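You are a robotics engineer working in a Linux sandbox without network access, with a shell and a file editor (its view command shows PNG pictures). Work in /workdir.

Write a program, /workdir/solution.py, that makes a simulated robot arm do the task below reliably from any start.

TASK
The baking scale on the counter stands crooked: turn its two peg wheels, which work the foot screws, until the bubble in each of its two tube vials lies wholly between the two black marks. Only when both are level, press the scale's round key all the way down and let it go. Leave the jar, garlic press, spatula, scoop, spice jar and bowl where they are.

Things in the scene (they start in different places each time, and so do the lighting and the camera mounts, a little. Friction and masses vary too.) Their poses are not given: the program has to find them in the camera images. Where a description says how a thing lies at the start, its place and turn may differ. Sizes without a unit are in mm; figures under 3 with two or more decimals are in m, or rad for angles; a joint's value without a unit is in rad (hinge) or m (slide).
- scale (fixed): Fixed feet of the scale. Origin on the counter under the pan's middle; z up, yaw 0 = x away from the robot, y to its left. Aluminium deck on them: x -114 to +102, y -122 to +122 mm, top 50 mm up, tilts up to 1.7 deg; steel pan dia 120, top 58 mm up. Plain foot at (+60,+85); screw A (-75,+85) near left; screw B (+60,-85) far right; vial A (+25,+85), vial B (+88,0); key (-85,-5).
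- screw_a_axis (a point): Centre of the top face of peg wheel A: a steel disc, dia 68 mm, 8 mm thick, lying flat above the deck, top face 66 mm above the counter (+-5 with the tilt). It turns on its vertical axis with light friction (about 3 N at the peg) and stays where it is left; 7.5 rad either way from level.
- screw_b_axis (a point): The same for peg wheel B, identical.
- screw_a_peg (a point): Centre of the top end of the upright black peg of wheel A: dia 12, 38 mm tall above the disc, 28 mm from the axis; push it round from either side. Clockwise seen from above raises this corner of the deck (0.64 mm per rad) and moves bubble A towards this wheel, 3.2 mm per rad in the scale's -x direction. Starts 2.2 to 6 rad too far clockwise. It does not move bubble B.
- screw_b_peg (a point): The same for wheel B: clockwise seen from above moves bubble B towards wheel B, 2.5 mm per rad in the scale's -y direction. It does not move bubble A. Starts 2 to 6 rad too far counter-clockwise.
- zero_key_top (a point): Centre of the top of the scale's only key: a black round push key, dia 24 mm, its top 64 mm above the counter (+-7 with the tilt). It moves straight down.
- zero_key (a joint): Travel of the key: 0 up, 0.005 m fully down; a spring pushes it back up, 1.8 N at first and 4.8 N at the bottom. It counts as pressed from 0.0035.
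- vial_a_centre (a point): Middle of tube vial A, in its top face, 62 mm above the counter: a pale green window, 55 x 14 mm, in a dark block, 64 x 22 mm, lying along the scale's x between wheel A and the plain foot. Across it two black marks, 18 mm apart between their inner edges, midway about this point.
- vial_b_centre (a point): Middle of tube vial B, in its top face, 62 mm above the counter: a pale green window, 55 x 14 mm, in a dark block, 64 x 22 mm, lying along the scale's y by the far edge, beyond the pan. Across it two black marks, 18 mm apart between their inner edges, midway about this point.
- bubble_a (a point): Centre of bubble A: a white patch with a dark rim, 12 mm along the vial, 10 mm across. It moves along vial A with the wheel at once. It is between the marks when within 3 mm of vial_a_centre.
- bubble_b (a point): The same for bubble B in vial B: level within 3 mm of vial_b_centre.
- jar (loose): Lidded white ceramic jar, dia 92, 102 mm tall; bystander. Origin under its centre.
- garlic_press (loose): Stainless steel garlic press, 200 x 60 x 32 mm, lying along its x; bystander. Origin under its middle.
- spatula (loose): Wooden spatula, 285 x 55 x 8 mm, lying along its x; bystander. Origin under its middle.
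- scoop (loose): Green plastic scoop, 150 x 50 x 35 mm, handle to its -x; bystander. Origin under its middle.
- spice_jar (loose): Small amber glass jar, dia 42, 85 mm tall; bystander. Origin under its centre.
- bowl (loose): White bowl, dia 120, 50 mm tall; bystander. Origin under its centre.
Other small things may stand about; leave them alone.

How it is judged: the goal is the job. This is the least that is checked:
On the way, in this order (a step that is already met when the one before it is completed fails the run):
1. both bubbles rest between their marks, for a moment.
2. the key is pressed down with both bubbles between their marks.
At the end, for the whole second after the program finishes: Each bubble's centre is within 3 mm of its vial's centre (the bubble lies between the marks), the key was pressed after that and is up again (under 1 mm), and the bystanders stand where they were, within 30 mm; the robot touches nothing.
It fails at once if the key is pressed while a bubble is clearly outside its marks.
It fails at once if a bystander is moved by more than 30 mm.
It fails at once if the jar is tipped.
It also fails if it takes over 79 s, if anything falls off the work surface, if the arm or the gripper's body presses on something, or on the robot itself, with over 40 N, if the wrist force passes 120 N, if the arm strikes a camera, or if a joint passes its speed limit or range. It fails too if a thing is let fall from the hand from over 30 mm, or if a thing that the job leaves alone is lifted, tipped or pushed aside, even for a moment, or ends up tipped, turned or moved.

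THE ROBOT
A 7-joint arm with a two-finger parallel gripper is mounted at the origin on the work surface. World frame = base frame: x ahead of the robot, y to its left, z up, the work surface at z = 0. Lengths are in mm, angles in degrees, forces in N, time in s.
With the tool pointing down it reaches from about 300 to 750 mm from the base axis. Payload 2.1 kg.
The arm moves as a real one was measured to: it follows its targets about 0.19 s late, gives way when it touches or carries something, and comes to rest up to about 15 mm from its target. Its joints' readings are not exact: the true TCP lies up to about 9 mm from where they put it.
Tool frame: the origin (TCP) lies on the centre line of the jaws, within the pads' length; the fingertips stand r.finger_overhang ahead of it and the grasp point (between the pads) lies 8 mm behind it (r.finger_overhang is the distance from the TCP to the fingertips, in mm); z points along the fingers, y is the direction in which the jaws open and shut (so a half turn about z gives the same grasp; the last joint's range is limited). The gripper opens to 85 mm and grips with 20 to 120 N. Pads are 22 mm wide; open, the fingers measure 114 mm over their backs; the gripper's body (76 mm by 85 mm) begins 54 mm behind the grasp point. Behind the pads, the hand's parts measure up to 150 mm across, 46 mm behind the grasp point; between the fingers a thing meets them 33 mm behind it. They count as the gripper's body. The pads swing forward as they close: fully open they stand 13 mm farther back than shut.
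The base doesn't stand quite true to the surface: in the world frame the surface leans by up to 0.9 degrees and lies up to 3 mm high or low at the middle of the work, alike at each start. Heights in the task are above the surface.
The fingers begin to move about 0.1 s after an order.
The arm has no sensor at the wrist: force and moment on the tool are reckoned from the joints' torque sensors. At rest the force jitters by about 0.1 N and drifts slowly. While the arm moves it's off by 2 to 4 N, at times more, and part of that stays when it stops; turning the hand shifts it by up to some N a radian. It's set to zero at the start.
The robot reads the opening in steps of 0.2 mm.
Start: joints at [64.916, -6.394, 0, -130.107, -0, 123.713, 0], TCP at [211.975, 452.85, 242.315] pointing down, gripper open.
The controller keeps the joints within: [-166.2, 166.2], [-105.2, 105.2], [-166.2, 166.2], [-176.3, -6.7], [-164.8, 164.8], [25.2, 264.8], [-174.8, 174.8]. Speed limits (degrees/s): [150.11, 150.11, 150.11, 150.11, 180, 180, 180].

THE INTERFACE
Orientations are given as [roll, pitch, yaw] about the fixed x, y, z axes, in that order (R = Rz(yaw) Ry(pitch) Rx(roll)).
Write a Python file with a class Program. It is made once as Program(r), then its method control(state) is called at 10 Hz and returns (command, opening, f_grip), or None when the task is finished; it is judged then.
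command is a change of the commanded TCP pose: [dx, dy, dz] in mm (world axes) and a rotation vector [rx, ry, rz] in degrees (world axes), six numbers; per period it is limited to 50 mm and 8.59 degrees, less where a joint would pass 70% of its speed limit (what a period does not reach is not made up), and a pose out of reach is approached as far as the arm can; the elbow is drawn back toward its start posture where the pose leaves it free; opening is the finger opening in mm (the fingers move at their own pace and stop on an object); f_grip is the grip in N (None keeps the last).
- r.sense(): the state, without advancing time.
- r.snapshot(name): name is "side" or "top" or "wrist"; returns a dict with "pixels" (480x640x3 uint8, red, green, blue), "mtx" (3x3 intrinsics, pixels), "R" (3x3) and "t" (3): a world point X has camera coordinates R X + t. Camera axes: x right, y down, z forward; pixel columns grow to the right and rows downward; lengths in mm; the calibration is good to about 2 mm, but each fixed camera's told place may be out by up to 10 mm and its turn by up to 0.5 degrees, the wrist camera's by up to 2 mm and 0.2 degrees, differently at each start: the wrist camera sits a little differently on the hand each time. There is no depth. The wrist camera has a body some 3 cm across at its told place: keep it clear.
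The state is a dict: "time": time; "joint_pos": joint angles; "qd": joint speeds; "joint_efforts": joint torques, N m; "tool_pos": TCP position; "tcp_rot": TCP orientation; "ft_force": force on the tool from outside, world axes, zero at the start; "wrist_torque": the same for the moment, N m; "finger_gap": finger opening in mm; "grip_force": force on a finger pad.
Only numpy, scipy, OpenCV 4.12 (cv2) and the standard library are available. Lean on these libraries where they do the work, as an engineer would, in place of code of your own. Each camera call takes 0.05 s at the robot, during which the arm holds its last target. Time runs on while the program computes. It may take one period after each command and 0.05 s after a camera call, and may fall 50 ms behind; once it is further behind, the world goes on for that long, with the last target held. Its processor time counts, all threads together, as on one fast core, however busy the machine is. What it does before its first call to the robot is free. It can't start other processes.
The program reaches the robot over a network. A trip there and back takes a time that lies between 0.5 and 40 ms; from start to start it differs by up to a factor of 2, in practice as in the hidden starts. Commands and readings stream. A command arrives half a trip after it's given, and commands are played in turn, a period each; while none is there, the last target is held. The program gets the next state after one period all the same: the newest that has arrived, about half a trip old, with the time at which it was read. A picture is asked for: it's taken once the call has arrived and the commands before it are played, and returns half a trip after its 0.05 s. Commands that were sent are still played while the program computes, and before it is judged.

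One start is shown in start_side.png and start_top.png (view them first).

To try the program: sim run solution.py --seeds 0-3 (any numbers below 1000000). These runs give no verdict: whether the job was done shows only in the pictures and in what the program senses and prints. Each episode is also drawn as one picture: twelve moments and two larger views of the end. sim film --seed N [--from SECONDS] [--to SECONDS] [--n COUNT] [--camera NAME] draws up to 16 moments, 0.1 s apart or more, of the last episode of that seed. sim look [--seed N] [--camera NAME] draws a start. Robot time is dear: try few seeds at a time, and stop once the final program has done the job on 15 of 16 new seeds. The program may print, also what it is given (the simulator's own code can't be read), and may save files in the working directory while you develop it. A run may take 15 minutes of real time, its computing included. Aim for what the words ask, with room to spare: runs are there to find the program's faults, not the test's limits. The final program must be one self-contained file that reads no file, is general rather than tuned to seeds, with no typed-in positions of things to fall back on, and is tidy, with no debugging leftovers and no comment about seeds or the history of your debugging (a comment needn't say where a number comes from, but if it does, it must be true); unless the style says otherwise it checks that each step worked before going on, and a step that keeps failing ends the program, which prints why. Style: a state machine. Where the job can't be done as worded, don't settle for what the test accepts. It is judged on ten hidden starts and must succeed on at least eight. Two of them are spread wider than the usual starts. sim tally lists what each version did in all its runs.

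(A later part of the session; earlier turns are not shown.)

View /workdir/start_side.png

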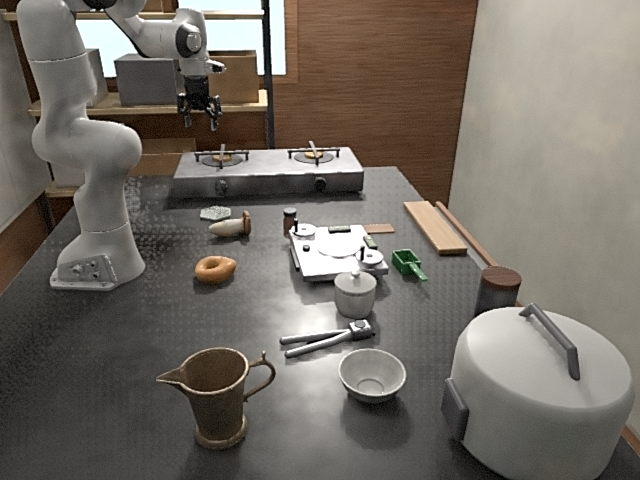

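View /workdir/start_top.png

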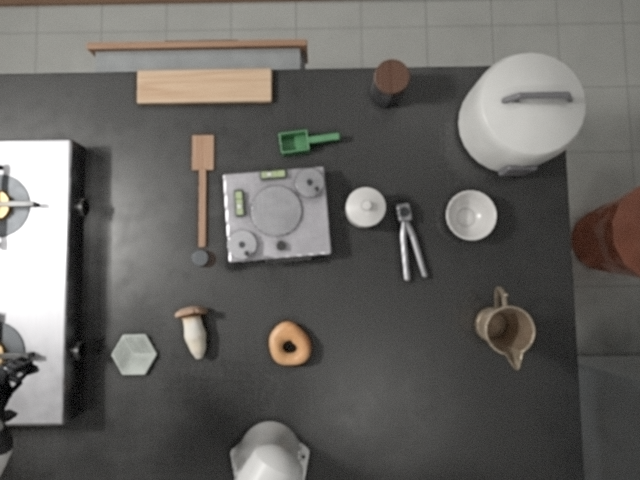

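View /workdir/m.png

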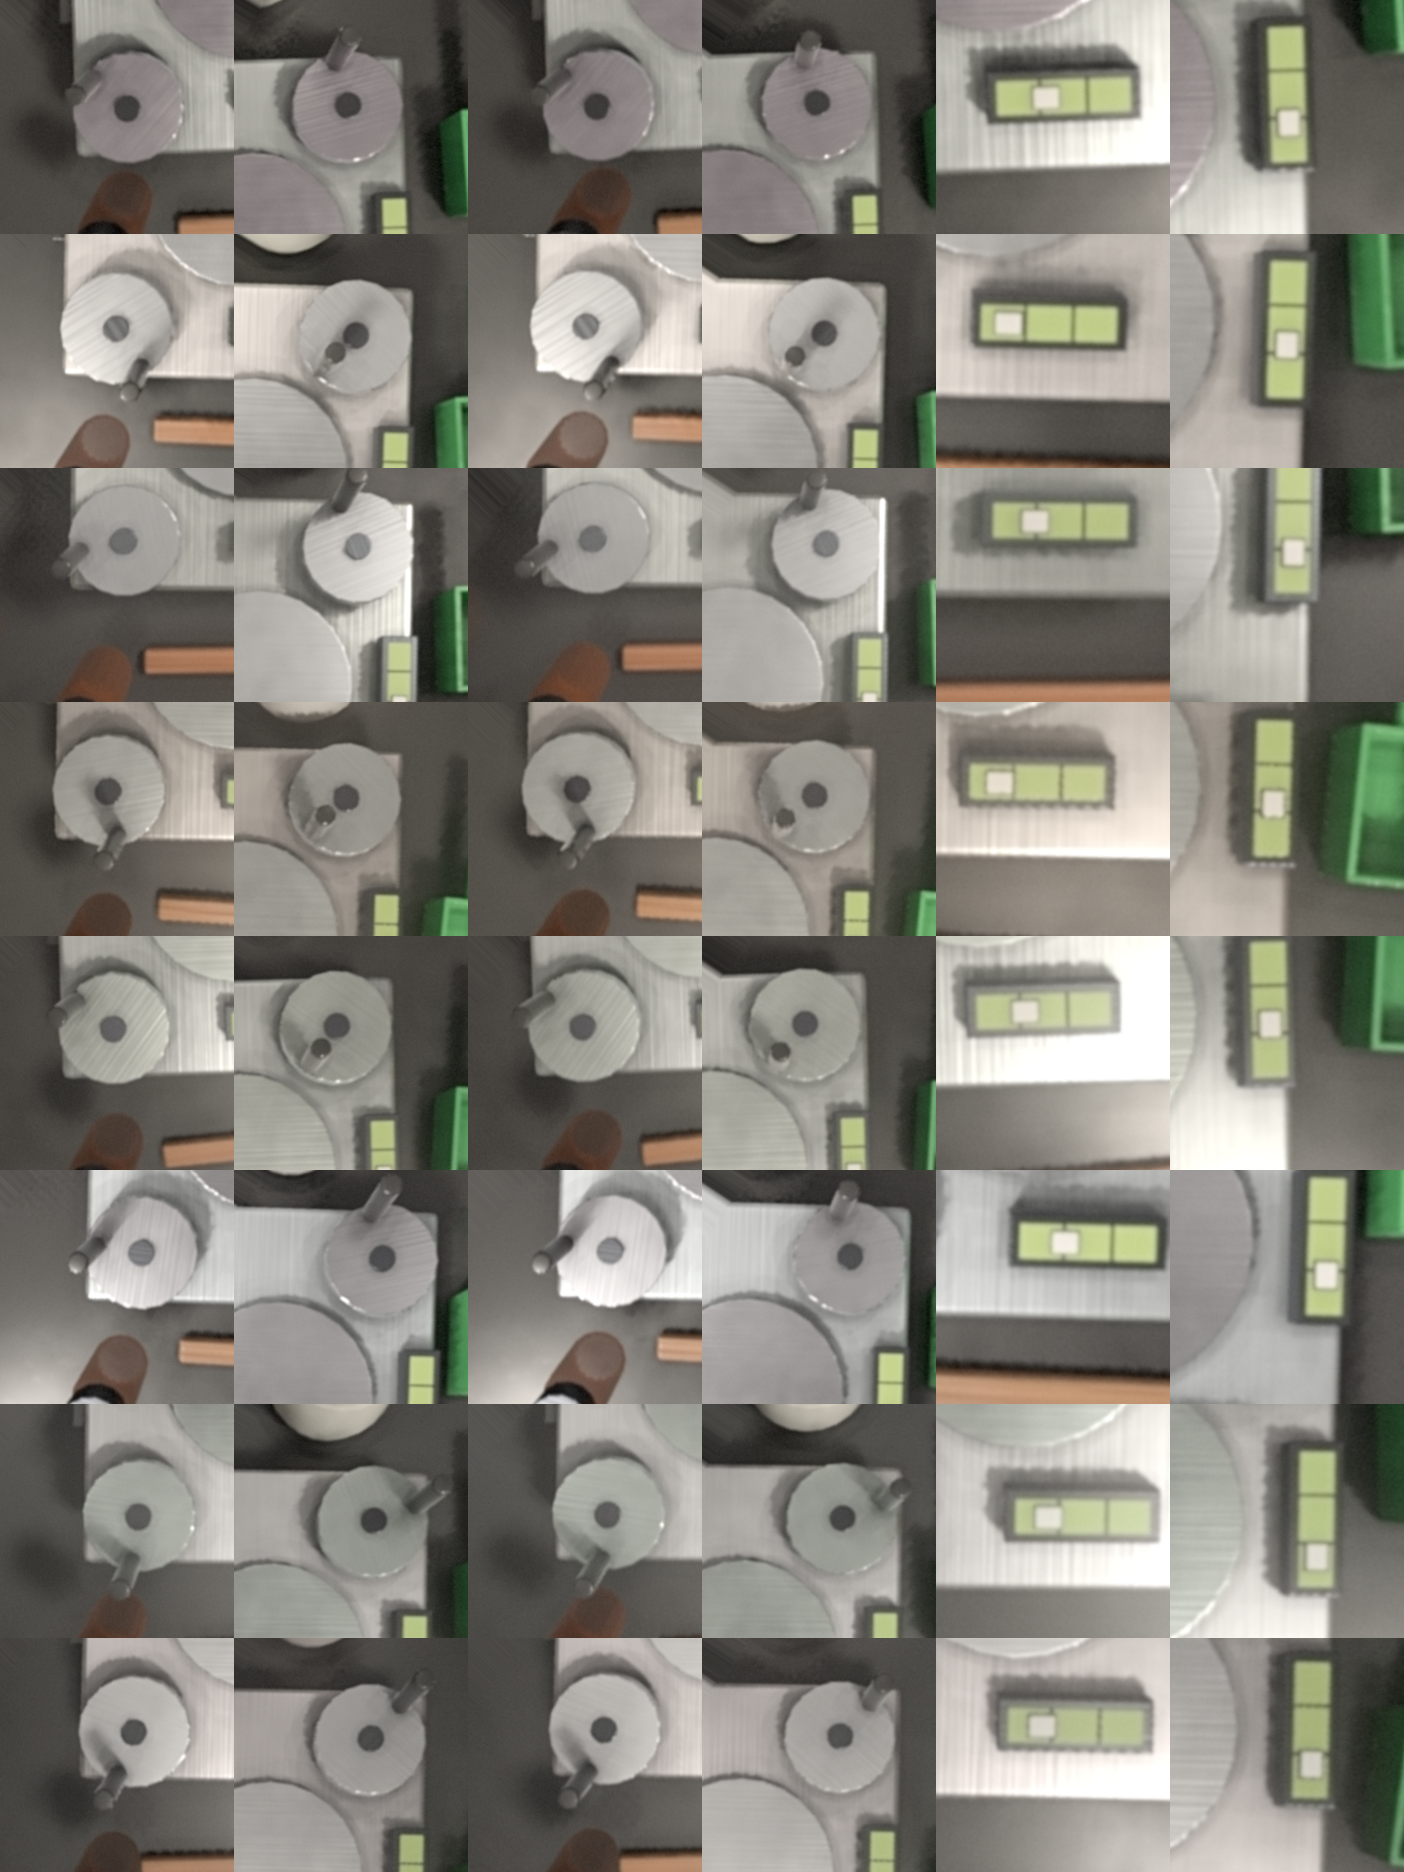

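```bash
cd /workdir; cat > solution.py <<'E'
"""Level the baking scale with its two peg wheels, then press its key.

The top camera finds the scale roughly.  The wrist camera then measures the
scale, the bubbles and the pegs.  A wheel is turned by pinching its peg and
carrying it round the axis, the hand turning with it.  The key is pressed by
feel, and only after a picture has shown both bubbles level.

Lengths are in mm and angles in rad unless a name says otherwise.
"""
from collections import deque
from dataclasses import dataclass

import cv2
import numpy as np
from scipy.optimize import least_squares
from scipy.spatial.transform import Rotation

cv2.setNumThreads(1)


# ---------------------------------------------------------------- the scale

@dataclass(frozen=True)
class Wheel:
    """A peg wheel and its vial, in the scale's frame."""
    name: str
    axis: tuple
    vial: tuple
    vial_yaw: float     # the way the bubble goes when the wheel turns anticlockwise
    gain: float         # bubble travel, mm per rad


WHEELS = (Wheel("A", (-75.0, 85.0), (25.0, 85.0), 0.0, 3.2),
          Wheel("B", (60.0, -85.0), (88.0, 0.0), np.pi / 2, 2.5))
PLAIN_FOOT = (60.0, 85.0)
SCREW_LEAD = 0.64
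DECK_X, DECK_Y = (-114.0, 102.0), (-122.0, 122.0)
KEY = (-85.0, -5.0)
PAN_Z, VIAL_Z, KEY_Z, DISC_Z = 58.0, 62.0, 64.0, 66.0
KEY_TRAVEL = 5.0
PEG_ORBIT, PEG_RADIUS, PEG_HEIGHT = 28.0, 6.0, 38.0
HUB_RADIUS = 7.5
WINDOW, VIAL_BLOCK, BUBBLE = (55.0, 14.0), (64.0, 22.0), (12.0, 10.0)

# ----------------------------------------------------------------- settings

PERIOD = 0.1
TIME_LIMIT = 79.0
LEVEL_AIM = 1.3             # a bubble farther out is corrected while time allows
LEVEL_LIMIT = 2.3           # the key is never pressed with a bubble farther out
CORRECTION_TIME = 13.0      # s kept free for one correction of one wheel
FINISH_TIME = 13.0          # s kept free for the last check and the key
MAX_TRIES = 3
MAX_VISITS = 4

SURVEY_YAW = np.radians(38)     # lays the two wheels along the picture's long side
SURVEY_VIEWS = ((-20.0, 0.0, 370.0), (-25.0, 45.0, 400.0), (-25.0, -45.0, 400.0))
PEG_VIEW_Z = 300.0              # camera height for the close look at a peg
TRAVEL_CLEARANCE = 24.0         # fingertips above the peg tops
GRIP_DEPTH = 21.0               # fingertips below the peg top
PEG_OPENING, FULL_OPENING, GRIP_FORCE = 34.0, 85.0, 20.0
WRIST_RANGE = np.radians(163)
TURN_RATE = np.radians(75)
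BUMP_FORCE, JAM_FORCE, KEY_FORCE = 14.0, 45.0, 13.0


class StepFailed(Exception):
    """A step did not have the effect it should have had."""


def heading(angle):
    return np.stack([np.cos(angle), np.sin(angle), np.zeros_like(angle)], axis=-1)


def about_z(angle):
    return Rotation.from_euler("z", angle)


def wrap(angle):
    return (angle + np.pi) % (2 * np.pi) - np.pi


@dataclass
class Scale:
    """Pose of the scale, and how far each bubble is from its vial's middle."""
    origin: np.ndarray
    yaw: float
    bubbles: dict

    def point(self, xy, z):
        """World place of a point given for the level scale, with the deck's tilt."""
        a, b = WHEELS
        rise_a, rise_b = (-SCREW_LEAD * self.bubbles.get(w, 0.0) / w.gain for w in WHEELS)
        z += rise_a * (PLAIN_FOOT[0] - xy[0]) / (PLAIN_FOOT[0] - a.axis[0])
        z += rise_b * (PLAIN_FOOT[1] - xy[1]) / (PLAIN_FOOT[1] - b.axis[1])
        return self.origin + about_z(self.yaw).apply([*xy, z])


# ------------------------------------------------------------------- vision

class View:
    """A calibrated picture, with the channels the detectors work on."""

    def __init__(self, shot):
        self.mtx, self.R, self.t = (np.asarray(shot[k], float) for k in ("mtx", "R", "t"))
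        self.centre = -self.R.T @ self.t
        red, green, self.blue = cv2.split(shot["pixels"].astype(np.float32))
        self.grey = (red + green + self.blue) / 3
        self.green = green
        self.pale_green = np.clip(green - self.blue - 1.5 * np.abs(green - red - 4), 0, 30)

    def project(self, points):
        uvw = (points @ self.R.T + self.t) @ self.mtx.T
        return uvw[..., :2] / uvw[..., 2:]

    def sample(self, channel, points):
        uv = self.project(points).astype(np.float32)
        return cv2.remap(channel, uv, None, cv2.INTER_LINEAR, borderMode=cv2.BORDER_REPLICATE)

    def plan(self, channel, centre, yaw, half, step):
        """The channel as it would look from above, on the level plane through centre."""
        x, y = grid(half, step)
        points = centre + x[..., None] * heading(yaw) + y[..., None] * heading(yaw + np.pi / 2)
        return self.sample(channel, points)


def grid(half, step):
    nx, ny = (int(round(h / step)) for h in half)
    return np.meshgrid(np.arange(-nx, nx + 1) * step, np.arange(-ny, ny + 1) * step)


def box(x, y, size, step):
    """Soft-edged mask of a rectangle about the origin."""
    inside = np.minimum(size[0] / 2 - np.abs(x), size[1] / 2 - np.abs(y))
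    return np.clip(inside / step + 0.5, 0, 1).astype(np.float32)


def correlate(image, template):
    return cv2.matchTemplate(image, template.astype(np.float32), cv2.TM_CCOEFF_NORMED)


def peak(scores, step):
    """Best score and its offset (x, y) from the middle of a score map."""
    _, best, _, place = cv2.minMaxLoc(scores)
    return best, (np.array(place) - (np.array(scores.shape[::-1]) - 1) / 2) * step


def shifted(point, yaw, offset):
    return point + about_z(yaw).apply([*offset, 0.0])


def find_scale(view):
    """Rough pose from the top camera: a bright deck that carries two pale green windows."""
    step, middle, half = 4.0, np.array([550.0, 0.0, PAN_Z]), (440, 560)
    windows = view.plan(view.pale_green, middle, 0.0, half, step)
    grey = view.plan(view.grey, middle, 0.0, half, step)
    gx, gy = grid((160, 160), step)
    found = []
    for yaw in np.radians(np.arange(-90, 91, 3)):
        x, y = np.cos(yaw) * gx + np.sin(yaw) * gy, np.cos(yaw) * gy - np.sin(yaw) * gx
        deck = box(x - np.mean(DECK_X), y, (np.ptp(DECK_X), np.ptp(DECK_Y)), step)
        vials = sum(box(x - w.vial[0], y - w.vial[1], WINDOW[::-1] if w.vial_yaw else WINDOW, step)
                    for w in WHEELS)
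        scores = correlate(windows, vials).clip(0) * correlate(grey, deck).clip(0)
        found.append((*peak(scores, step), yaw))
    score, offset, yaw = max(found, key=lambda f: f[0])
    if score < 0.2:
        raise StepFailed("the top camera does not show the scale")
    return Scale(np.array([*(middle[:2] + offset), 0.0]), yaw, {})


def find_window(view, guess, yaw):
    """Rough middle of the vial window near guess."""
    template = box(*grid((36, 15), 1.0), WINDOW, 1.0)
    score, offset = peak(correlate(view.plan(view.pale_green, guess, yaw, (72, 51), 1.0), template), 1.0)
    if score < 0.4:
        raise StepFailed("a vial is not in sight")
    return shifted(guess, yaw, offset)


def read_vial(view, guess, yaw):
    """Exact middle of the vial near guess, and the bubble's offset along it."""
    step = 0.2
    # Capping the brightness keeps the bubble and the deck from pulling the match.
    green = view.plan(view.green, guess, yaw, (35, 13), step)
    x, y = grid((35, 13), step)
    green = np.minimum(green, np.median(green[box(x, y, WINDOW, step) > 0.5]))
    half = np.array(VIAL_BLOCK) / 2 - 1.5
    window_score, offset = peak(correlate(green, box(*grid(half, step), WINDOW, 1.0)), step)
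    middle = shifted(guess, yaw, offset)

    # White differs most from pale green in blue.
    blue = view.plan(view.blue, middle, yaw, (32, 3), step)
    profile = blue.mean(axis=0, keepdims=True)
    x, y = grid((9, 0), step)
    response = cv2.matchTemplate(profile, box(x, y, (BUBBLE[0] - 1.5, 9), 1.0), cv2.TM_CCORR)
    _, (rough, _) = peak(response, step)
    x = grid((32, 0), step)[0]
    near = np.abs(x - rough) < BUBBLE[0] / 2 + 1
    white, liquid = np.median(profile[np.abs(x - rough) < 3]), np.median(profile)
    if window_score < 0.6 or white < liquid + 12:
        raise StepFailed("a vial cannot be read")
    weights = np.clip((profile[near] - liquid) / (white - liquid), 0.3, 0.8) - 0.3
    return middle, float(np.average(x[near], weights=weights))


def find_hub(view, guess):
    """Middle of the dark hub on a wheel's top face, near guess."""
    step = 0.25
    radius = np.hypot(*grid((10.5, 10.5), step))
    template = np.clip(radius - HUB_RADIUS + 0.5, 0, 1)
    score, offset = peak(correlate(view.plan(view.grey, guess, 0.0, (18, 18), step), template), step)
    if score < 0.55:
        raise StepFailed("a wheel's hub is not in sight")
    return shifted(guess, 0.0, offset)


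def fit_scale(view, scale, marks):
    """Scale pose that best explains marks: (xy, z, where it was seen).  Also the worst miss, px."""
    seen = view.project(np.array([m[2] for m in marks]))

    def posed(p):
        return Scale(p[:3], p[3], scale.bubbles)

    def misses(p):
        return (view.project(np.array([posed(p).point(xy, z) for xy, z, _ in marks])) - seen).ravel()

    fit = least_squares(misses, [*scale.origin, scale.yaw], x_scale=[1, 1, 1, 0.01])
    return posed(fit.x), np.abs(fit.fun).max()


def measure_scale(view, scale):
    """Exact pose and both bubbles from a wrist picture of the whole scale."""
    marks = [(w.vial, VIAL_Z, find_window(view, scale.point(w.vial, VIAL_Z), scale.yaw + w.vial_yaw))
             for w in WHEELS]
    scale, _ = fit_scale(view, scale, marks)
    for with_hubs in (False, True):
        marks, bubbles = [], {}
        for w in WHEELS:
            middle, bubbles[w] = read_vial(view, scale.point(w.vial, VIAL_Z), scale.yaw + w.vial_yaw)
            marks.append((w.vial, VIAL_Z, middle))
            if with_hubs:
                marks.append((w.axis, DISC_Z, find_hub(view, scale.point(w.axis, DISC_Z))))
        scale, miss = fit_scale(view, Scale(scale.origin, scale.yaw, bubbles), marks)
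    if miss > 3.5 or abs(scale.origin[2]) > 25:
        raise StepFailed("the vials and hubs seen do not fit the scale")
    return scale


PEG_ANGLES = np.radians(np.arange(0, 360, 2.0))


def peg_scores(view, hub):
    """For each of PEG_ANGLES, how well the picture shows a peg's outline there."""
    shade = np.log(view.grey + 10)
    foot = hub + PEG_ORBIT * heading(PEG_ANGLES)

    def darker_inside(centres, normals):
        outer, inner = (view.sample(shade, centres + (PEG_RADIUS + d) * normals) for d in (1.5, -1.5))
        return np.tanh((outer - inner) / 0.2)

    rim = darker_inside((foot + [0, 0, PEG_HEIGHT])[:, None], heading(np.radians(np.arange(0, 360, 15.0))))
    scores = (0.6 * rim + 0.4 * np.abs(rim)).mean(axis=1)

    # The flanks count by as much of them as the camera can see.
    sight = foot - view.centre
    across = heading(np.arctan2(sight[:, 1], sight[:, 0]) + np.pi / 2)[:, None]
    stem = foot[:, None] + np.linspace(0, PEG_HEIGHT, 12)[:, None] * [0, 0, 1]
    flanks = np.minimum(*(darker_inside(stem, side * across).mean(axis=1) for side in (1, -1)))
    length = PEG_HEIGHT * np.hypot(sight[:, 0], sight[:, 1]) / np.abs(sight[:, 2])
    return scores + flanks * np.minimum(length / (2 * PEG_RADIUS), 1.0)


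def best_peg(scores):
    """The peg's angle, and its lead over the best angle elsewhere."""
    angle = PEG_ANGLES[np.argmax(scores)]
    return angle, scores.max() - scores[np.abs(wrap(PEG_ANGLES - angle)) > 0.4].max()


# ------------------------------------------------------------------- motion

def pointing_down(yaw):
    return Rotation.from_euler("xyz", [np.pi, 0.0, yaw])


def ramp(duration):
    """Fractions of a move, one per period, starting and ending gently."""
    count = max(2, int(np.ceil(duration / PERIOD)))
    speed = np.minimum(np.minimum(np.arange(count), np.arange(count)[::-1]) + 0.5, 4.0)
    return np.cumsum(speed) / speed.sum()


class Arm:
    """Downward-pointing tool motions, as generators of one command per period.

    The arm comes to rest off its target, so a slowly learned trim is added to
    the wanted position.  The yaw is not wrapped: it follows the last joint.
    """
    LAG = 3         # periods from a command to the reading that shows it
    SPEED, YAW_RATE = 260.0, np.radians(105)
    TRIM_GAIN, TRIM_LIMIT = 0.22, 20.0

    def __init__(self, state):
        self.state = state
        self.sent_pos, self.sent_rot = self.pos, self.rot
        self.goal, self.yaw = self.pos, self.rot.as_euler("xyz")[2]
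        self.past = deque([self.goal] * self.LAG, maxlen=self.LAG)
        self.trim = np.zeros(3)
        self.opening = FULL_OPENING

    @property
    def pos(self):
        return np.array(self.state["tool_pos"], float)

    @property
    def rot(self):
        return Rotation.from_euler("xyz", self.state["tcp_rot"], degrees=True)

    @property
    def force(self):
        return np.array(self.state["ft_force"], float)

    def step(self, goal, yaw, trim_axes=np.eye(3)):
        """The command for this period; the trim learns only along trim_axes."""
        if np.linalg.norm(self.past[-1] - self.past[0]) < 16:
            error = trim_axes.T @ trim_axes @ (self.past[0] - self.pos)
            self.trim = np.clip(self.trim + self.TRIM_GAIN * error, -self.TRIM_LIMIT, self.TRIM_LIMIT)
        self.goal, self.yaw = goal, yaw
        self.past.append(goal)
        pos, rot = goal + self.trim, pointing_down(yaw)
        command = [*(pos - self.sent_pos), *(rot * self.sent_rot.inv()).as_rotvec(degrees=True)]
        self.sent_pos, self.sent_rot = pos, rot
        return command, self.opening, GRIP_FORCE

    def move(self, goal, yaw=None, speed=SPEED):
        start, start_yaw = self.goal, self.yaw
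        yaw = start_yaw if yaw is None else yaw
        cruise = max(np.linalg.norm(goal - start) / speed, abs(yaw - start_yaw) / self.YAW_RATE)
        for s in ramp(cruise + 0.4):
            yield self.step(start + s * (goal - start), start_yaw + s * (yaw - start_yaw))

    def hold(self, duration):
        for _ in range(round(duration / PERIOD)):
            yield self.step(self.goal, self.yaw, np.zeros((1, 3)))

    def settle(self, tolerance, timeout=1.5):
        for count in range(round(timeout / PERIOD)):
            if count >= self.LAG and np.linalg.norm(self.goal - self.pos) < tolerance:
                return
            yield self.step(self.goal, self.yaw)
        if np.linalg.norm(self.goal - self.pos) > tolerance + 4:
            raise StepFailed("the arm does not reach its target")

    def come_to_rest(self):
        yield from self.hold(0.4)
        for _ in range(8):
            if np.abs(self.state["qd"]).max() < 1.0:
                return
            yield from self.hold(PERIOD)

    def guarded(self, motion, limit, complaint):
        """Pass a motion on until the force on the tool has changed by limit."""
        before = self.force
        for command in motion:
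            yield command
            if np.linalg.norm(self.force - before) > limit:
                raise StepFailed(complaint)

    def mid_wrist_yaw(self, place):
        """Tool yaw that has the last joint in the middle of its range when over place."""
        joint = np.radians(self.state["joint_pos"][6])
        yaw = self.yaw + wrap(self.rot.as_euler("xyz")[2] - self.yaw)
        swing = np.arctan2(place[1], place[0]) - np.arctan2(self.pos[1], self.pos[0])
        return yaw + joint + swing


# -------------------------------------------------------- the state machine

class Program:
    """Each state is a generator of commands that returns the next state.

    locate -> survey -> (inspect_peg -> grip -> turn -> release)* -> survey -> press_key

    A state whose check fails leads to back_off and on to a fresh survey.
    """

    def __init__(self, r):
        self.r = r
        self.arm = Arm(r.sense())
        self.commands = self.run()
        self.failures = {}
        self.visits = {w: 0 for w in WHEELS}
        self.camera_in_tool = None
        self.scale = None
        self.survey_view = None
        self.to_level = []          # wheels still to be turned; the first is in hand
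        self.hub = None
        self.peg_angle = 0.0
        self.remaining = 0.0        # turn still owed to the wheel in hand

    def control(self, state):
        self.arm.state = state
        return next(self.commands, None)

    def run(self):
        state = self.locate
        while state is not None:
            try:
                state = yield from state()
            except StepFailed as failure:
                name = state.__name__
                self.failures[name] = self.failures.get(name, 0) + 1
                print(f"{name}: {failure}")
                yield from self.back_off()
                if self.failures[name] >= MAX_TRIES:
                    print(f"Giving up: {name} failed {MAX_TRIES} times, last because {failure}.")
                    return
                state = self.locate if self.survey_view is None else self.survey

    # Helpers

    @property
    def time_left(self):
        return TIME_LIMIT - self.arm.state["time"]

    @property
    def travel_z(self):
        tops = [self.scale.point(w.axis, DISC_Z + PEG_HEIGHT)[2] for w in WHEELS]
        return max(tops) + TRAVEL_CLEARANCE + self.r.finger_overhang

    def rise(self):
        if self.arm.goal[2] < self.travel_z:
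            yield from self.arm.move(np.array([*self.arm.goal[:2], self.travel_z]), speed=150.0)

    def back_off(self):
        self.arm.opening = max(self.arm.opening, PEG_OPENING)
        yield from self.arm.hold(0.4)
        if self.scale is not None:
            yield from self.rise()
        yield from self.arm.hold(0.3)

    def look_from(self, camera_place, yaw):
        yield from self.arm.move(camera_place - pointing_down(yaw).apply(self.camera_in_tool), yaw)
        yield from self.arm.come_to_rest()
        return View(self.r.snapshot("wrist"))

    def plan_stroke(self):
        """Hand yaw for gripping the peg, jaws along its path, and the turn that can be made from it."""
        middle = self.arm.mid_wrist_yaw(self.hub)
        way = np.sign(self.remaining)
        options = []
        for yaw in self.peg_angle + np.pi * np.arange(-6, 7):
            if abs(yaw - middle) <= WRIST_RANGE:
                turn = min(abs(self.remaining), WRIST_RANGE - way * (yaw - middle))
                options.append((abs(self.remaining) - turn, abs(yaw - self.arm.yaw), yaw, way * turn))
        return min(options)[2:]

    def grip_point(self, angle):
        lift = PEG_HEIGHT - GRIP_DEPTH + self.r.finger_overhang
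        return self.hub + PEG_ORBIT * heading(angle) + [0.0, 0.0, lift]

    # States

    def locate(self):
        yield from self.arm.hold(PERIOD)
        wrist = View(self.r.snapshot("wrist"))
        self.camera_in_tool = self.arm.rot.inv().apply(wrist.centre - self.arm.pos)
        if self.scale is None:
            self.scale = find_scale(View(self.r.snapshot("top")))
        return self.survey

    def survey(self):
        """Measure the scale and the bubbles, and decide what is left to do."""
        ahead, left, height = SURVEY_VIEWS[self.failures.get("survey", 0)]
        yaw = self.scale.yaw + SURVEY_YAW
        self.arm.opening = FULL_OPENING
        view = yield from self.look_from(shifted(self.scale.origin + [0, 0, height], yaw, (ahead, left)), yaw)
        self.scale = measure_scale(view, self.scale)
        self.survey_view = view
        offsets = {w: abs(b) for w, b in self.scale.bubbles.items()}
        print("Bubbles off centre:", ", ".join(f"{w.name} {b:+.1f} mm" for w, b in self.scale.bubbles.items()))

        self.to_level = [w for w in WHEELS if offsets[w] > LEVEL_LIMIT]
        for w in WHEELS:
            time_needed = FINISH_TIME + CORRECTION_TIME * (len(self.to_level) + 1)
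            if LEVEL_AIM < offsets[w] <= LEVEL_LIMIT and self.time_left > time_needed and self.visits[w] < 2:
                self.to_level.append(w)
        return self.inspect_peg if self.to_level else self.press_key

    def inspect_peg(self):
        """Look straight down on the next wheel to fix its axis and its peg."""
        wheel = self.to_level[0]
        self.visits[wheel] += 1
        if self.visits[wheel] > MAX_VISITS or self.time_left < CORRECTION_TIME:
            print(f"Giving up: no tries or no time left to level bubble {wheel.name}; key not pressed.")
            yield from self.arm.come_to_rest()
            return None
        self.remaining = -self.scale.bubbles[wheel] / wheel.gain
        self.hub = self.scale.point(wheel.axis, DISC_Z)
        far_scores = peg_scores(self.survey_view, self.hub)
        self.peg_angle, _ = best_peg(far_scores)

        # After a failure the camera stands elsewhere, to change the glare and the shadows.
        aside = self.failures.get("inspect_peg", 0) + self.failures.get("grip", 0)
        place = self.hub + PEG_ORBIT * heading(self.peg_angle + 2.0 * aside)
        place[2] = self.scale.origin[2] + PEG_VIEW_Z
        self.arm.opening = PEG_OPENING
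        view = yield from self.look_from(place, self.plan_stroke()[0])
        self.hub = find_hub(view, self.hub)
        self.peg_angle, lead = best_peg(peg_scores(view, self.hub) + 0.5 * far_scores)
        if lead < 0.1:
            raise StepFailed(f"peg {wheel.name} cannot be made out")
        return self.grip

    def grip(self):
        arm = self.arm
        yaw, self.stroke = self.plan_stroke()
        target = self.grip_point(self.peg_angle)
        yield from arm.move(np.array([*target[:2], self.travel_z]), yaw)
        yield from arm.settle(2.5)
        yield from arm.guarded(arm.move(target, speed=70.0), BUMP_FORCE, "the fingers came down on something")
        yield from arm.guarded(arm.settle(2.0), BUMP_FORCE, "the fingers came down on something")
        arm.opening = 0.0
        yield from arm.hold(0.6)
        self.check_peg_held()
        return self.turn

    def check_peg_held(self):
        if abs(self.arm.state["finger_gap"] - 2 * PEG_RADIUS) > 4:
            raise StepFailed("the peg is not between the fingers")

    def held_angle(self, expected):
        offset = self.arm.pos - self.hub
        return expected + wrap(np.arctan2(offset[1], offset[0]) - expected)

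    def turn(self):
        """Carry the peg round; the wheel guides the hand, so only the lag along the path is trimmed."""
        arm = self.arm
        start, start_yaw = self.peg_angle, arm.yaw

        def arc():
            for s in [*ramp(abs(self.stroke) / TURN_RATE + 0.4), *[1.0] * 6]:
                angle = start + s * self.stroke
                along = heading(self.held_angle(angle) + np.pi / 2)[None]
                yield arm.step(self.grip_point(angle), start_yaw + s * self.stroke, along)
                self.check_peg_held()

        yield from arm.guarded(arc(), JAM_FORCE, "the wheel does not give way")
        self.peg_angle = self.held_angle(start + self.stroke)
        self.remaining -= self.peg_angle - start
        return self.release

    def release(self):
        self.arm.opening = PEG_OPENING
        yield from self.arm.hold(0.4)
        if self.arm.state["finger_gap"] < 2 * PEG_RADIUS + 8:
            raise StepFailed("the fingers do not open")
        yield from self.rise()
        if abs(self.remaining) * self.to_level[0].gain > 0.7 * LEVEL_AIM:
            return self.grip
        self.to_level.pop(0)
        return self.inspect_peg if self.to_level else self.survey

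    def press_key(self):
        """Push with shut fingers until the key stands on its stop, well past the spring's force."""
        arm = self.arm
        top = self.scale.point(KEY, KEY_Z) + [0.0, 0.0, self.r.finger_overhang]
        arm.opening = 0.0
        yield from arm.move(np.array([*top[:2], self.travel_z]))
        yield from arm.move(top + [0.0, 0.0, 12.0], speed=120.0)
        yield from arm.settle(1.5)
        before = arm.force[2]
        while arm.force[2] - before < KEY_FORCE:
            if arm.pos[2] < top[2] - KEY_TRAVEL - 6 or arm.goal[2] < top[2] - 45:
                raise StepFailed("the key's stop is not felt")
            yield arm.step(arm.goal - [0.0, 0.0, 1.5], arm.yaw, np.eye(3)[:2])
        yield from arm.hold(0.4)
        depth = top[2] - arm.pos[2]
        if depth < 0:
            raise StepFailed("the fingers stopped above the key")
        yield from self.rise()
        yield from arm.come_to_rest()
        print("Both bubbles level; key pressed and let go.")
        return None
E
cat > t.py <<'E'
from solution import *
import pickle,glob,time,sys
np.set_printoptions(precision=2,suppress=True,linewidth=200)
rows=[]
for f in sorted(glob.glob('d/col*')):
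    sh=pickle.load(open(f,'rb'))[1]; t=time.time(); s0=find_scale(View(sh[0][1])); t0=time.time()-t; row=[]
    for k in (1,2):
        t=time.time(); v=View(sh[k][1]); s=measure_scale(v,s0); t=time.time()-t
        marks=[(w.vial,VIAL_Z,read_vial(v,s.point(w.vial,VIAL_Z),s.yaw+w.vial_yaw)[0]) for w in WHEELS]+[(w.axis,DISC_Z,find_hub(v,s.point(w.axis,DISC_Z))) for w in WHEELS]
        pg=[best_peg(peg_scores(v,s.point(w.axis,DISC_Z))) for w in WHEELS]
        print(s.origin,s.origin-s0.origin,round(np.degrees(s.yaw),1),np.array(list(s.bubbles.values())),'miss %.2f'%fit_scale(v,s,marks)[1],[(round(np.degrees(a)),round(float(l),2)) for a,l in pg],'t %.2f %.2f'%(t0,t))
        for w,(a,l) in zip(WHEELS,pg):
            h=s.point(w.axis,DISC_Z); im=cv2.resize(sh[k][1]['pixels'],None,fx=2,fy=2)
            for c,r in ((h,7.5),(h+28*heading(a)+[0,0,38],6)):
                for p in v.project(c+r*heading(np.arange(0,6.28,.6))): cv2.circle(im,tuple((p*2+.5).round().astype(int)),1,(255,0,0),-1)
            row.append(cv2.getRectSubPix(im,(300,230),tuple(v.project(h)*2)))
    rows.append(np.hstack(row))
cv2.imwrite('m.png',np.vstack(rows)[...,::-1])
E
python3 t.py
```

View /workdir/m.png

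```text
[624.52  69.16  -4.06] [  6.52 -10.84  -4.06] 1.1 [-7.16 11.77] miss 0.67 [(240, 0.02), (246, 0.05)] t 0.20 0.05
[624.77  68.21  -5.33] [  6.77 -11.79  -5.33] 1.0 [-7.21 11.73] miss 0.54 [(198, 0.03), (282, 0.44)] t 0.20 0.04
[582.89 -31.56  -2.63] [ -3.11 -11.56  -2.63] -19.5 [-16.32   6.41] miss 1.19 [(354, 0.46), (114, 0.88)] t 0.16 0.05
[582.72 -32.55  -4.77] [ -3.28 -12.55  -4.77] -19.7 [-16.53   6.49] miss 0.80 [(0, 0.91), (112, 0.8)] t 0.16 0.04
[622.09 135.94  -3.02] [ 16.09 -20.06  -3.02] 30.5 [-10.14  11.18] miss 0.47 [(154, 0.05), (282, 0.11)] t 0.12 0.04
[622.81 134.78  -4.05] [ 16.81 -21.22  -4.05] 30.3 [-10.26  11.25] miss 0.28 [(256, 0.21), (222, 0.03)] t 0.12 0.04
[512.97  89.15  -2.33] [ -5.03 -14.85  -2.33] -1.7 [-15.23   6.43] miss 0.83 [(152, 0.03), (126, 0.49)] t 0.11 0.04
[513.12  87.9   -3.4 ] [ -4.88 -16.1   -3.4 ] -1.9 [-15.46   6.57] miss 0.59 [(108, 0.17), (128, 0.52)] t 0.11 0.04
[606.09 155.37  -3.06] [ -3.91 -16.63  -3.06] 4.5 [-7.64  6.02] miss 1.07 [(232, 0.17), (130, 0.24)] t 0.11 0.04
[606.4  154.6   -4.88] [ -3.6  -17.4   -4.88] 4.3 [-7.88  6.02] miss 0.80 [(234, 0.05), (130, 0.62)] t 0.11 0.04
[ 591.59 -109.78   -0.24] [ 13.59 -21.78  -0.24] -7.4 [-9.12 11.46] miss 1.38 [(244, 0.3), (256, 0.03)] t 0.11 0.04
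[ 591.54 -110.85   -1.55] [ 13.54 -22.85  -1.55] -7.6 [-9.2  11.55] miss 1.14 [(248, 0.55), (256, 0.34)] t 0.11 0.04
[619.46  33.73  -1.22] [ 9.46 -2.27 -1.22] 0.7 [-13.88  15.31] miss 0.91 [(104, 0.11), (334, 0.09)] t 0.12 0.04
[619.77  32.77  -2.53] [ 9.77 -3.23 -2.53] 0.5 [-14.02  15.2 ] miss 0.67 [(124, 0.1), (334, 0.06)] t 0.12 0.05
[551.37  80.08  -1.86] [  5.37 -15.92  -1.86] -22.8 [-13.64  14.07] miss 0.84 [(100, 0.31), (282, 0.2)] t 0.15 0.05
[551.44  78.67  -2.96] [  5.44 -17.33  -2.96] -23.0 [-13.8   14.24] miss 0.72 [(96, 0.36), (282, 0.18)] t 0.15 0.05
```

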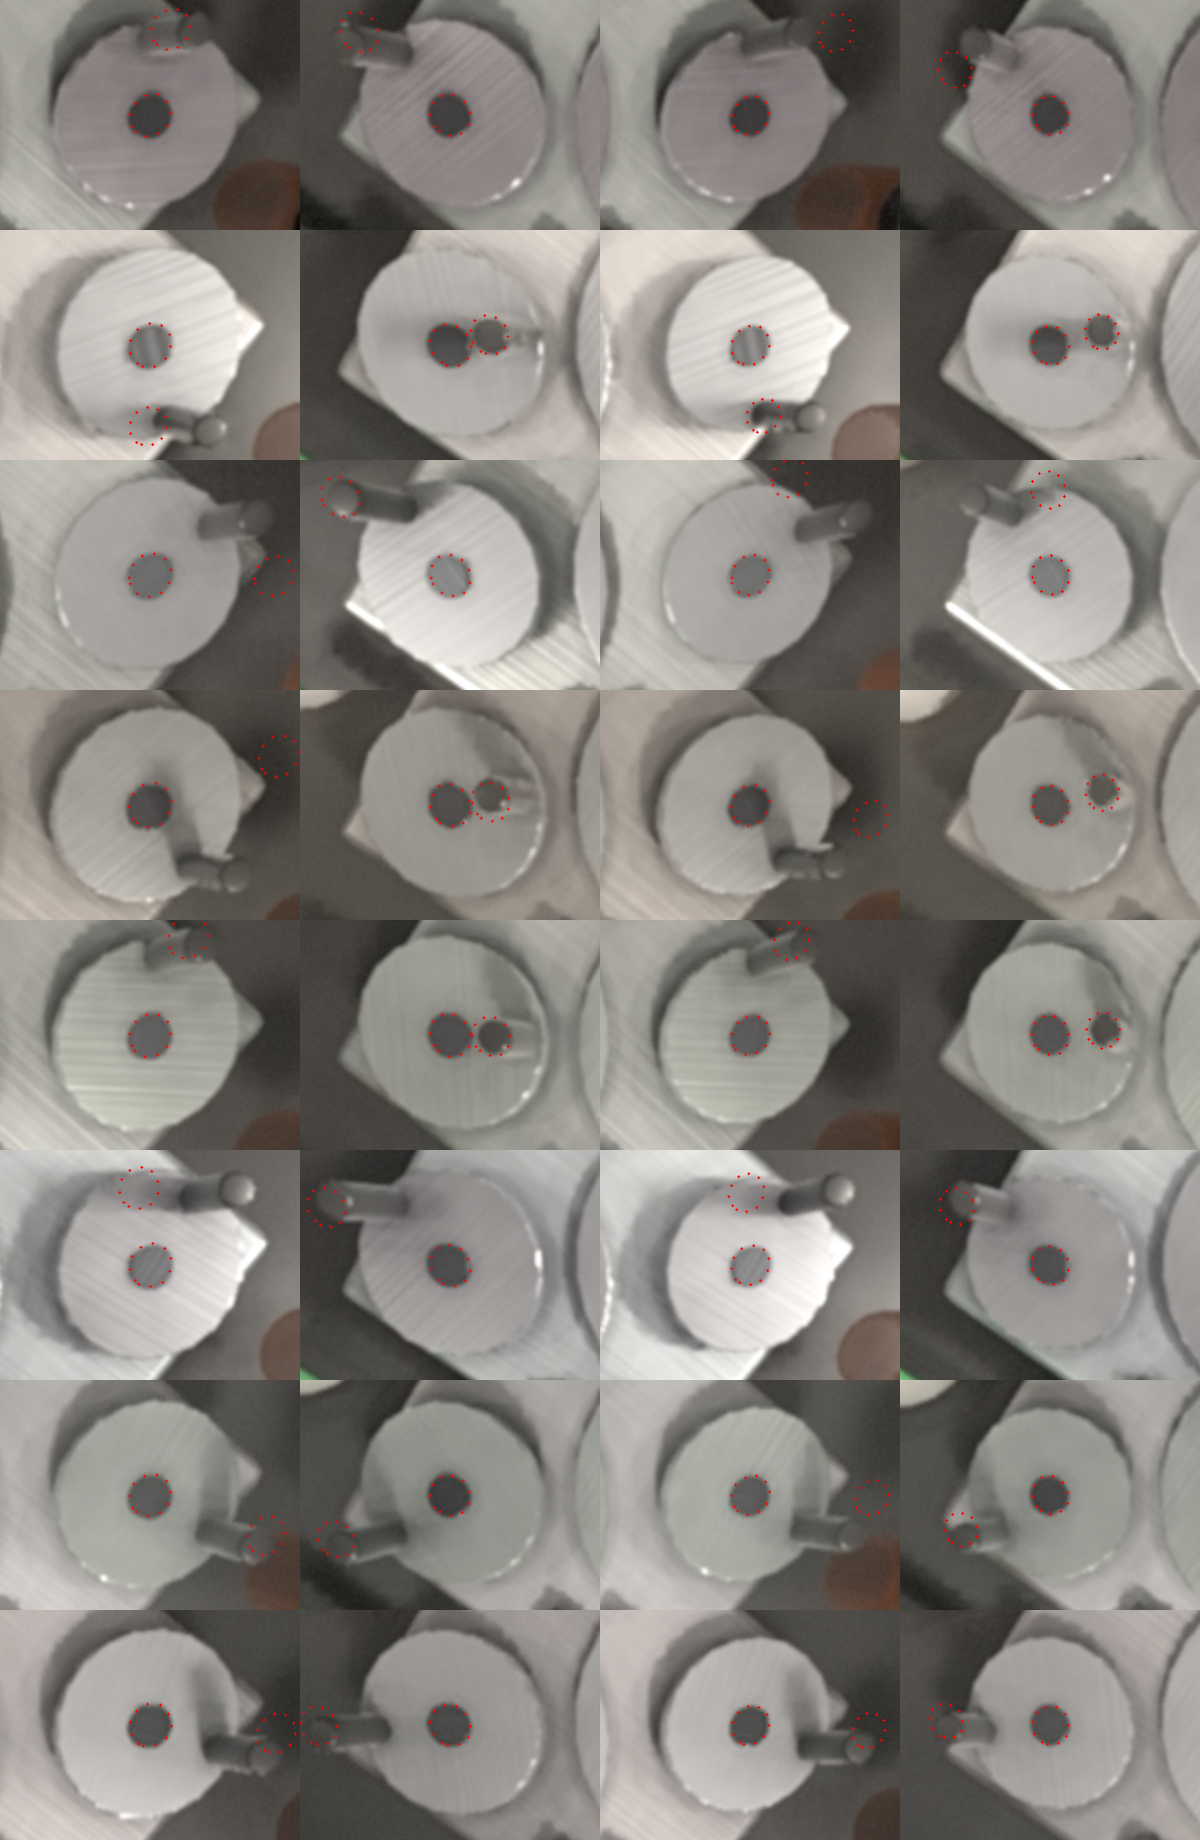

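```bash
cd /workdir; python3 - <<'E'
s=open('solution.py').read()
a=s.index('def peg_scores'); b=s.index('def best_peg')
s=s[:a]+'''def peg_scores(view, hub):
    """For each of PEG_ANGLES, how well a picture from above the wheel shows the peg there.

    The peg is dark against the disc, and unlike its shadow it has a sharp round top.
    """
    shade = np.log(view.grey + 10)
    ring = view.sample(shade, hub + np.linspace(26, 32, 7)[:, None, None] * heading(PEG_ANGLES)).mean(axis=0)
    darkness = np.median(ring) - uniform_filter1d(ring, 9, mode="wrap")

    tops = (hub + PEG_ORBIT * heading(PEG_ANGLES) + [0, 0, PEG_HEIGHT - 2])[:, None]
    normals = heading(np.radians(np.arange(0, 360, 15.0)))
    outer, inner = (view.sample(shade, tops + (PEG_RADIUS + d) * normals) for d in (1.0, -2.0))
    return 1.5 * darkness + np.tanh((outer - inner) / 0.2).mean(axis=1)


'''+s[b:]
s=s.replace("from scipy.optimize","from scipy.ndimage import uniform_filter1d\nfrom scipy.optimize")
a=s.index('        far_scores = peg'); b=s.index('        if lead < 0.1')
s=s[:a]+'''
        # After a failure the camera stands a little aside, to change the glare and the shadows.
        retries = self.failures.get("inspect_peg", 0) + self.failures.get("grip", 0)
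        place = self.hub + [0.0, 0.0, PEG_VIEW_HEIGHT]
        if retries:
            place += PEG_ORBIT * heading(self.peg_angle + 0.8 * (retries - 1))
        self.arm.opening = PEG_OPENING
        view = yield from self.look_from(place, self.arm.mid_wrist_yaw(place))
        self.hub = find_hub(view, self.hub)
        self.peg_angle, lead = best_peg(peg_scores(view, self.hub))
'''+s[b:]
s=s.replace("PEG_VIEW_Z = 300.0              # camera height for the close look at a peg","PEG_VIEW_HEIGHT = 225.0         # camera above the disc for the close look at a peg")
s=s.replace("self.survey_view = None","self.surveyed = False").replace("self.locate if self.survey_view is None else self.survey","self.survey if self.scale else self.locate").replace("        self.survey_view = view\n","").replace("        self.surveyed = False\n","").replace("        if self.scale is None:\n            self.scale = find","        self.scale = find")
s=s.replace("        self.remaining = 0.0        # turn still owed to the wheel in hand\n","        self.remaining = 0.0        # turn still owed to the wheel in hand\n        self.stroke = 0.0           # the part of it to be made with the present grip\n")
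open('solution.py','w').write(s)
E
cat > devtail.py <<'E'

import pickle, time as _t
np.set_printoptions(precision=1,suppress=True,linewidth=200)
_P=Program
class _R:
    def __init__(s,r): s.r=r; s.shots=[]; s.finger_overhang=r.finger_overhang; s.p=None
    def sense(s): return s.r.sense()
    def snapshot(s,n):
        im=s.r.snapshot(n); s.shots.append((n,im,s.p.cur,None if s.p.hub is None else s.p.hub.copy(), s.p.to_level[0].name if s.p.to_level else None, None if s.p.scale is None else (s.p.scale.origin,s.p.scale.yaw,list(s.p.scale.bubbles.values())))); return im
class Program(_P):
    def __init__(s,r):
        w=_R(r); w.p=s; s.cur=None; s.log=[]; super().__init__(w)
        for n in 'locate survey inspect_peg grip turn release press_key'.split():
            def mk(n,f):
                def g():
                    s.cur=n; t0=s.arm.state['time']; k=len(s.log); f0=s.arm.force
                    nx=yield from f()
                    F=np.array([l[1]['ft_force'] for l in s.log[k:]] or [f0])-f0
                    if n!='release': print(f"  {n} {t0:.1f}-{s.arm.state['time']:.1f} dF {np.linalg.norm(F,axis=1).max():.1f} gap {s.arm.state['finger_gap']:.1f} q7 {s.arm.state['joint_pos'][6]:.0f} peg {np.degrees(s.peg_angle):.0f} rem {s.remaining:.2f} err",s.arm.pos-s.arm.goal,'trim',s.arm.trim)
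                    return nx
                g.__name__=n; return g
            setattr(s,n,mk(n,getattr(s,n)))
    def control(s,st):
        c=super().control(st); s.log.append((s.cur,st,s.arm.goal.copy(),s.arm.trim.copy(),None if s.hub is None else s.hub.copy()))
        if c is None:
            f='d/run_%d.pkl'%(_t.time()*1000); print(f); pickle.dump((s.log,s.r.shots),open(f,'wb'))
        return c
E
cat solution.py devtail.py > dev.py; sim run dev.py --seeds 0-1
```

```text
seed 0: ran (40.25 s, 0.07 s of it while the program computed)
  peaks (forces smoothed over 0.04 s; joint_speed as a share of its limit): {'wrist_N': 18.04, 'joint_speed': 0.49}
  printed:
      locate 0.0-0.1 dF 0.0 gap 85.5 q7 -0 peg 0 rem 0.00 err [ 0.  0. -0.] trim [0. 0. 0.]
    Bubbles off centre: A -16.3 mm, B +6.3 mm
      survey 0.1-4.3 dF 3.7 gap 85.1 q7 -21 peg 0 rem 0.00 err [ 1.1  2.2 -4.9] trim [-0.  0.  0.]
      inspect_peg 4.3-5.7 dF 2.2 gap 33.9 q7 0 peg 36 rem 5.11 err [-2.2  0.5  0.8] trim [-0.8 -1.5  3.4]
      grip 5.7-10.3 dF 16.5 gap 11.0 q7 137 peg 36 rem 5.11 err [ 0.8  1.7 -0.7] trim [7.2 1.7 2. ]
      turn 10.3-15.3 dF 19.7 gap 11.0 q7 -152 peg 325 rem 0.06 err [-2.9 -0.  -3.5] trim [16.7 -8.5  2. ]
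      inspect_peg 16.4-19.6 dF 9.0 gap 33.9 q7 -36 peg 116 rem -2.53 err [-2.1  2.7  3.3] trim [-1.7  0.5  6.4]
      grip 19.6-26.1 dF 9.0 gap 11.0 q7 -138 peg 116 rem -2.53 err [ 1.7  0.  -1.5] trim [-0.6  0.6  5.1]
      turn 26.1-29.1 dF 8.7 gap 11.0 q7 -5 peg -26 rem -0.04 err [-1.8  2.3  0.5] trim [ 2.  -7.2  5.1]
    Bubbles off centre: A -0.6 mm, B +0.3 mm
      survey 30.3-31.9 dF 4.1 gap 85.1 q7 -33 peg -26 rem -0.04 err [2.2 2.6 2.8] trim [-4.1 -0.8  6.7]
    Both bubbles level; key pressed and let go.
      press_key 31.9-38.9 dF 19.2 gap 0.0 q7 -33 peg -26 rem -0.04 err [ 10.   -0.2 -15.8] trim [  4.5  -0.5 -11.7]
    d/run_1799214844098.pkl
seed 1: ran (40.0 s, 0.07 s of it while the program computed)
  peaks (forces smoothed over 0.04 s; joint_speed as a share of its limit): {'wrist_N': 17.34, 'joint_speed': 0.47}
  printed:
      locate 0.0-0.1 dF 0.0 gap 85.5 q7 -0 peg 0 rem 0.00 err [ 0. -0.  0.] trim [0. 0. 0.]
    Bubbles off centre: A -10.0 mm, B +11.3 mm
      survey 0.1-3.8 dF 2.8 gap 85.1 q7 -53 peg 0 rem 0.00 err [-0.5  2.3 -4.2] trim [-0.  0. -0.]
      inspect_peg 3.8-6.0 dF 3.5 gap 33.9 q7 -1 peg 196 rem 3.13 err [ 1.2 -0.2 -0.7] trim [-1.4 -1.8  4.8]
      grip 6.0-9.5 dF 6.6 gap 11.0 q7 1 peg 196 rem 3.13 err [ 0.2  1.7 -0.6] trim [5.3 1.5 1. ]
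      turn 9.5-12.7 dF 11.9 gap 11.0 q7 -157 peg 362 rem 0.22 err [-2.1  1.5 -3.6] trim [ 6.9 -7.4  1. ]
      inspect_peg 13.9-17.2 dF 6.8 gap 33.9 q7 -23 peg 278 rem -4.50 err [-0.9  2.6  2.7] trim [-0.7  1.1  5.2]
      grip 17.2-22.1 dF 5.6 gap 11.0 q7 -104 peg 278 rem -4.50 err [ 1.  -0.2  0.2] trim [8.4 1.6 1.6]
      turn 22.1-26.6 dF 8.2 gap 11.0 q7 147 peg 32 rem -0.22 err [1.1 6.7 3.7] trim [17.8 -1.7  1.6]
    Bubbles off centre: A -1.2 mm, B +0.4 mm
      survey 27.8-31.6 dF 7.2 gap 85.1 q7 -30 peg 32 rem -0.22 err [-1.2 -5.5 -1.5] trim [-7.4 -6.1  4.3]
    Both bubbles level; key pressed and let go.
      press_key 31.6-38.7 dF 18.7 gap 0.0 q7 -38 peg 32 rem -0.22 err [ 10.8   1.8 -17.3] trim [  4.7   2.2 -12.8]
    d/run_1799214842804.pkl
seed 0 drawn, picture: /workdir/pics/film_12_0.png
seed 1 drawn, picture: /workdir/pics/film_12_1.png
2 run
```

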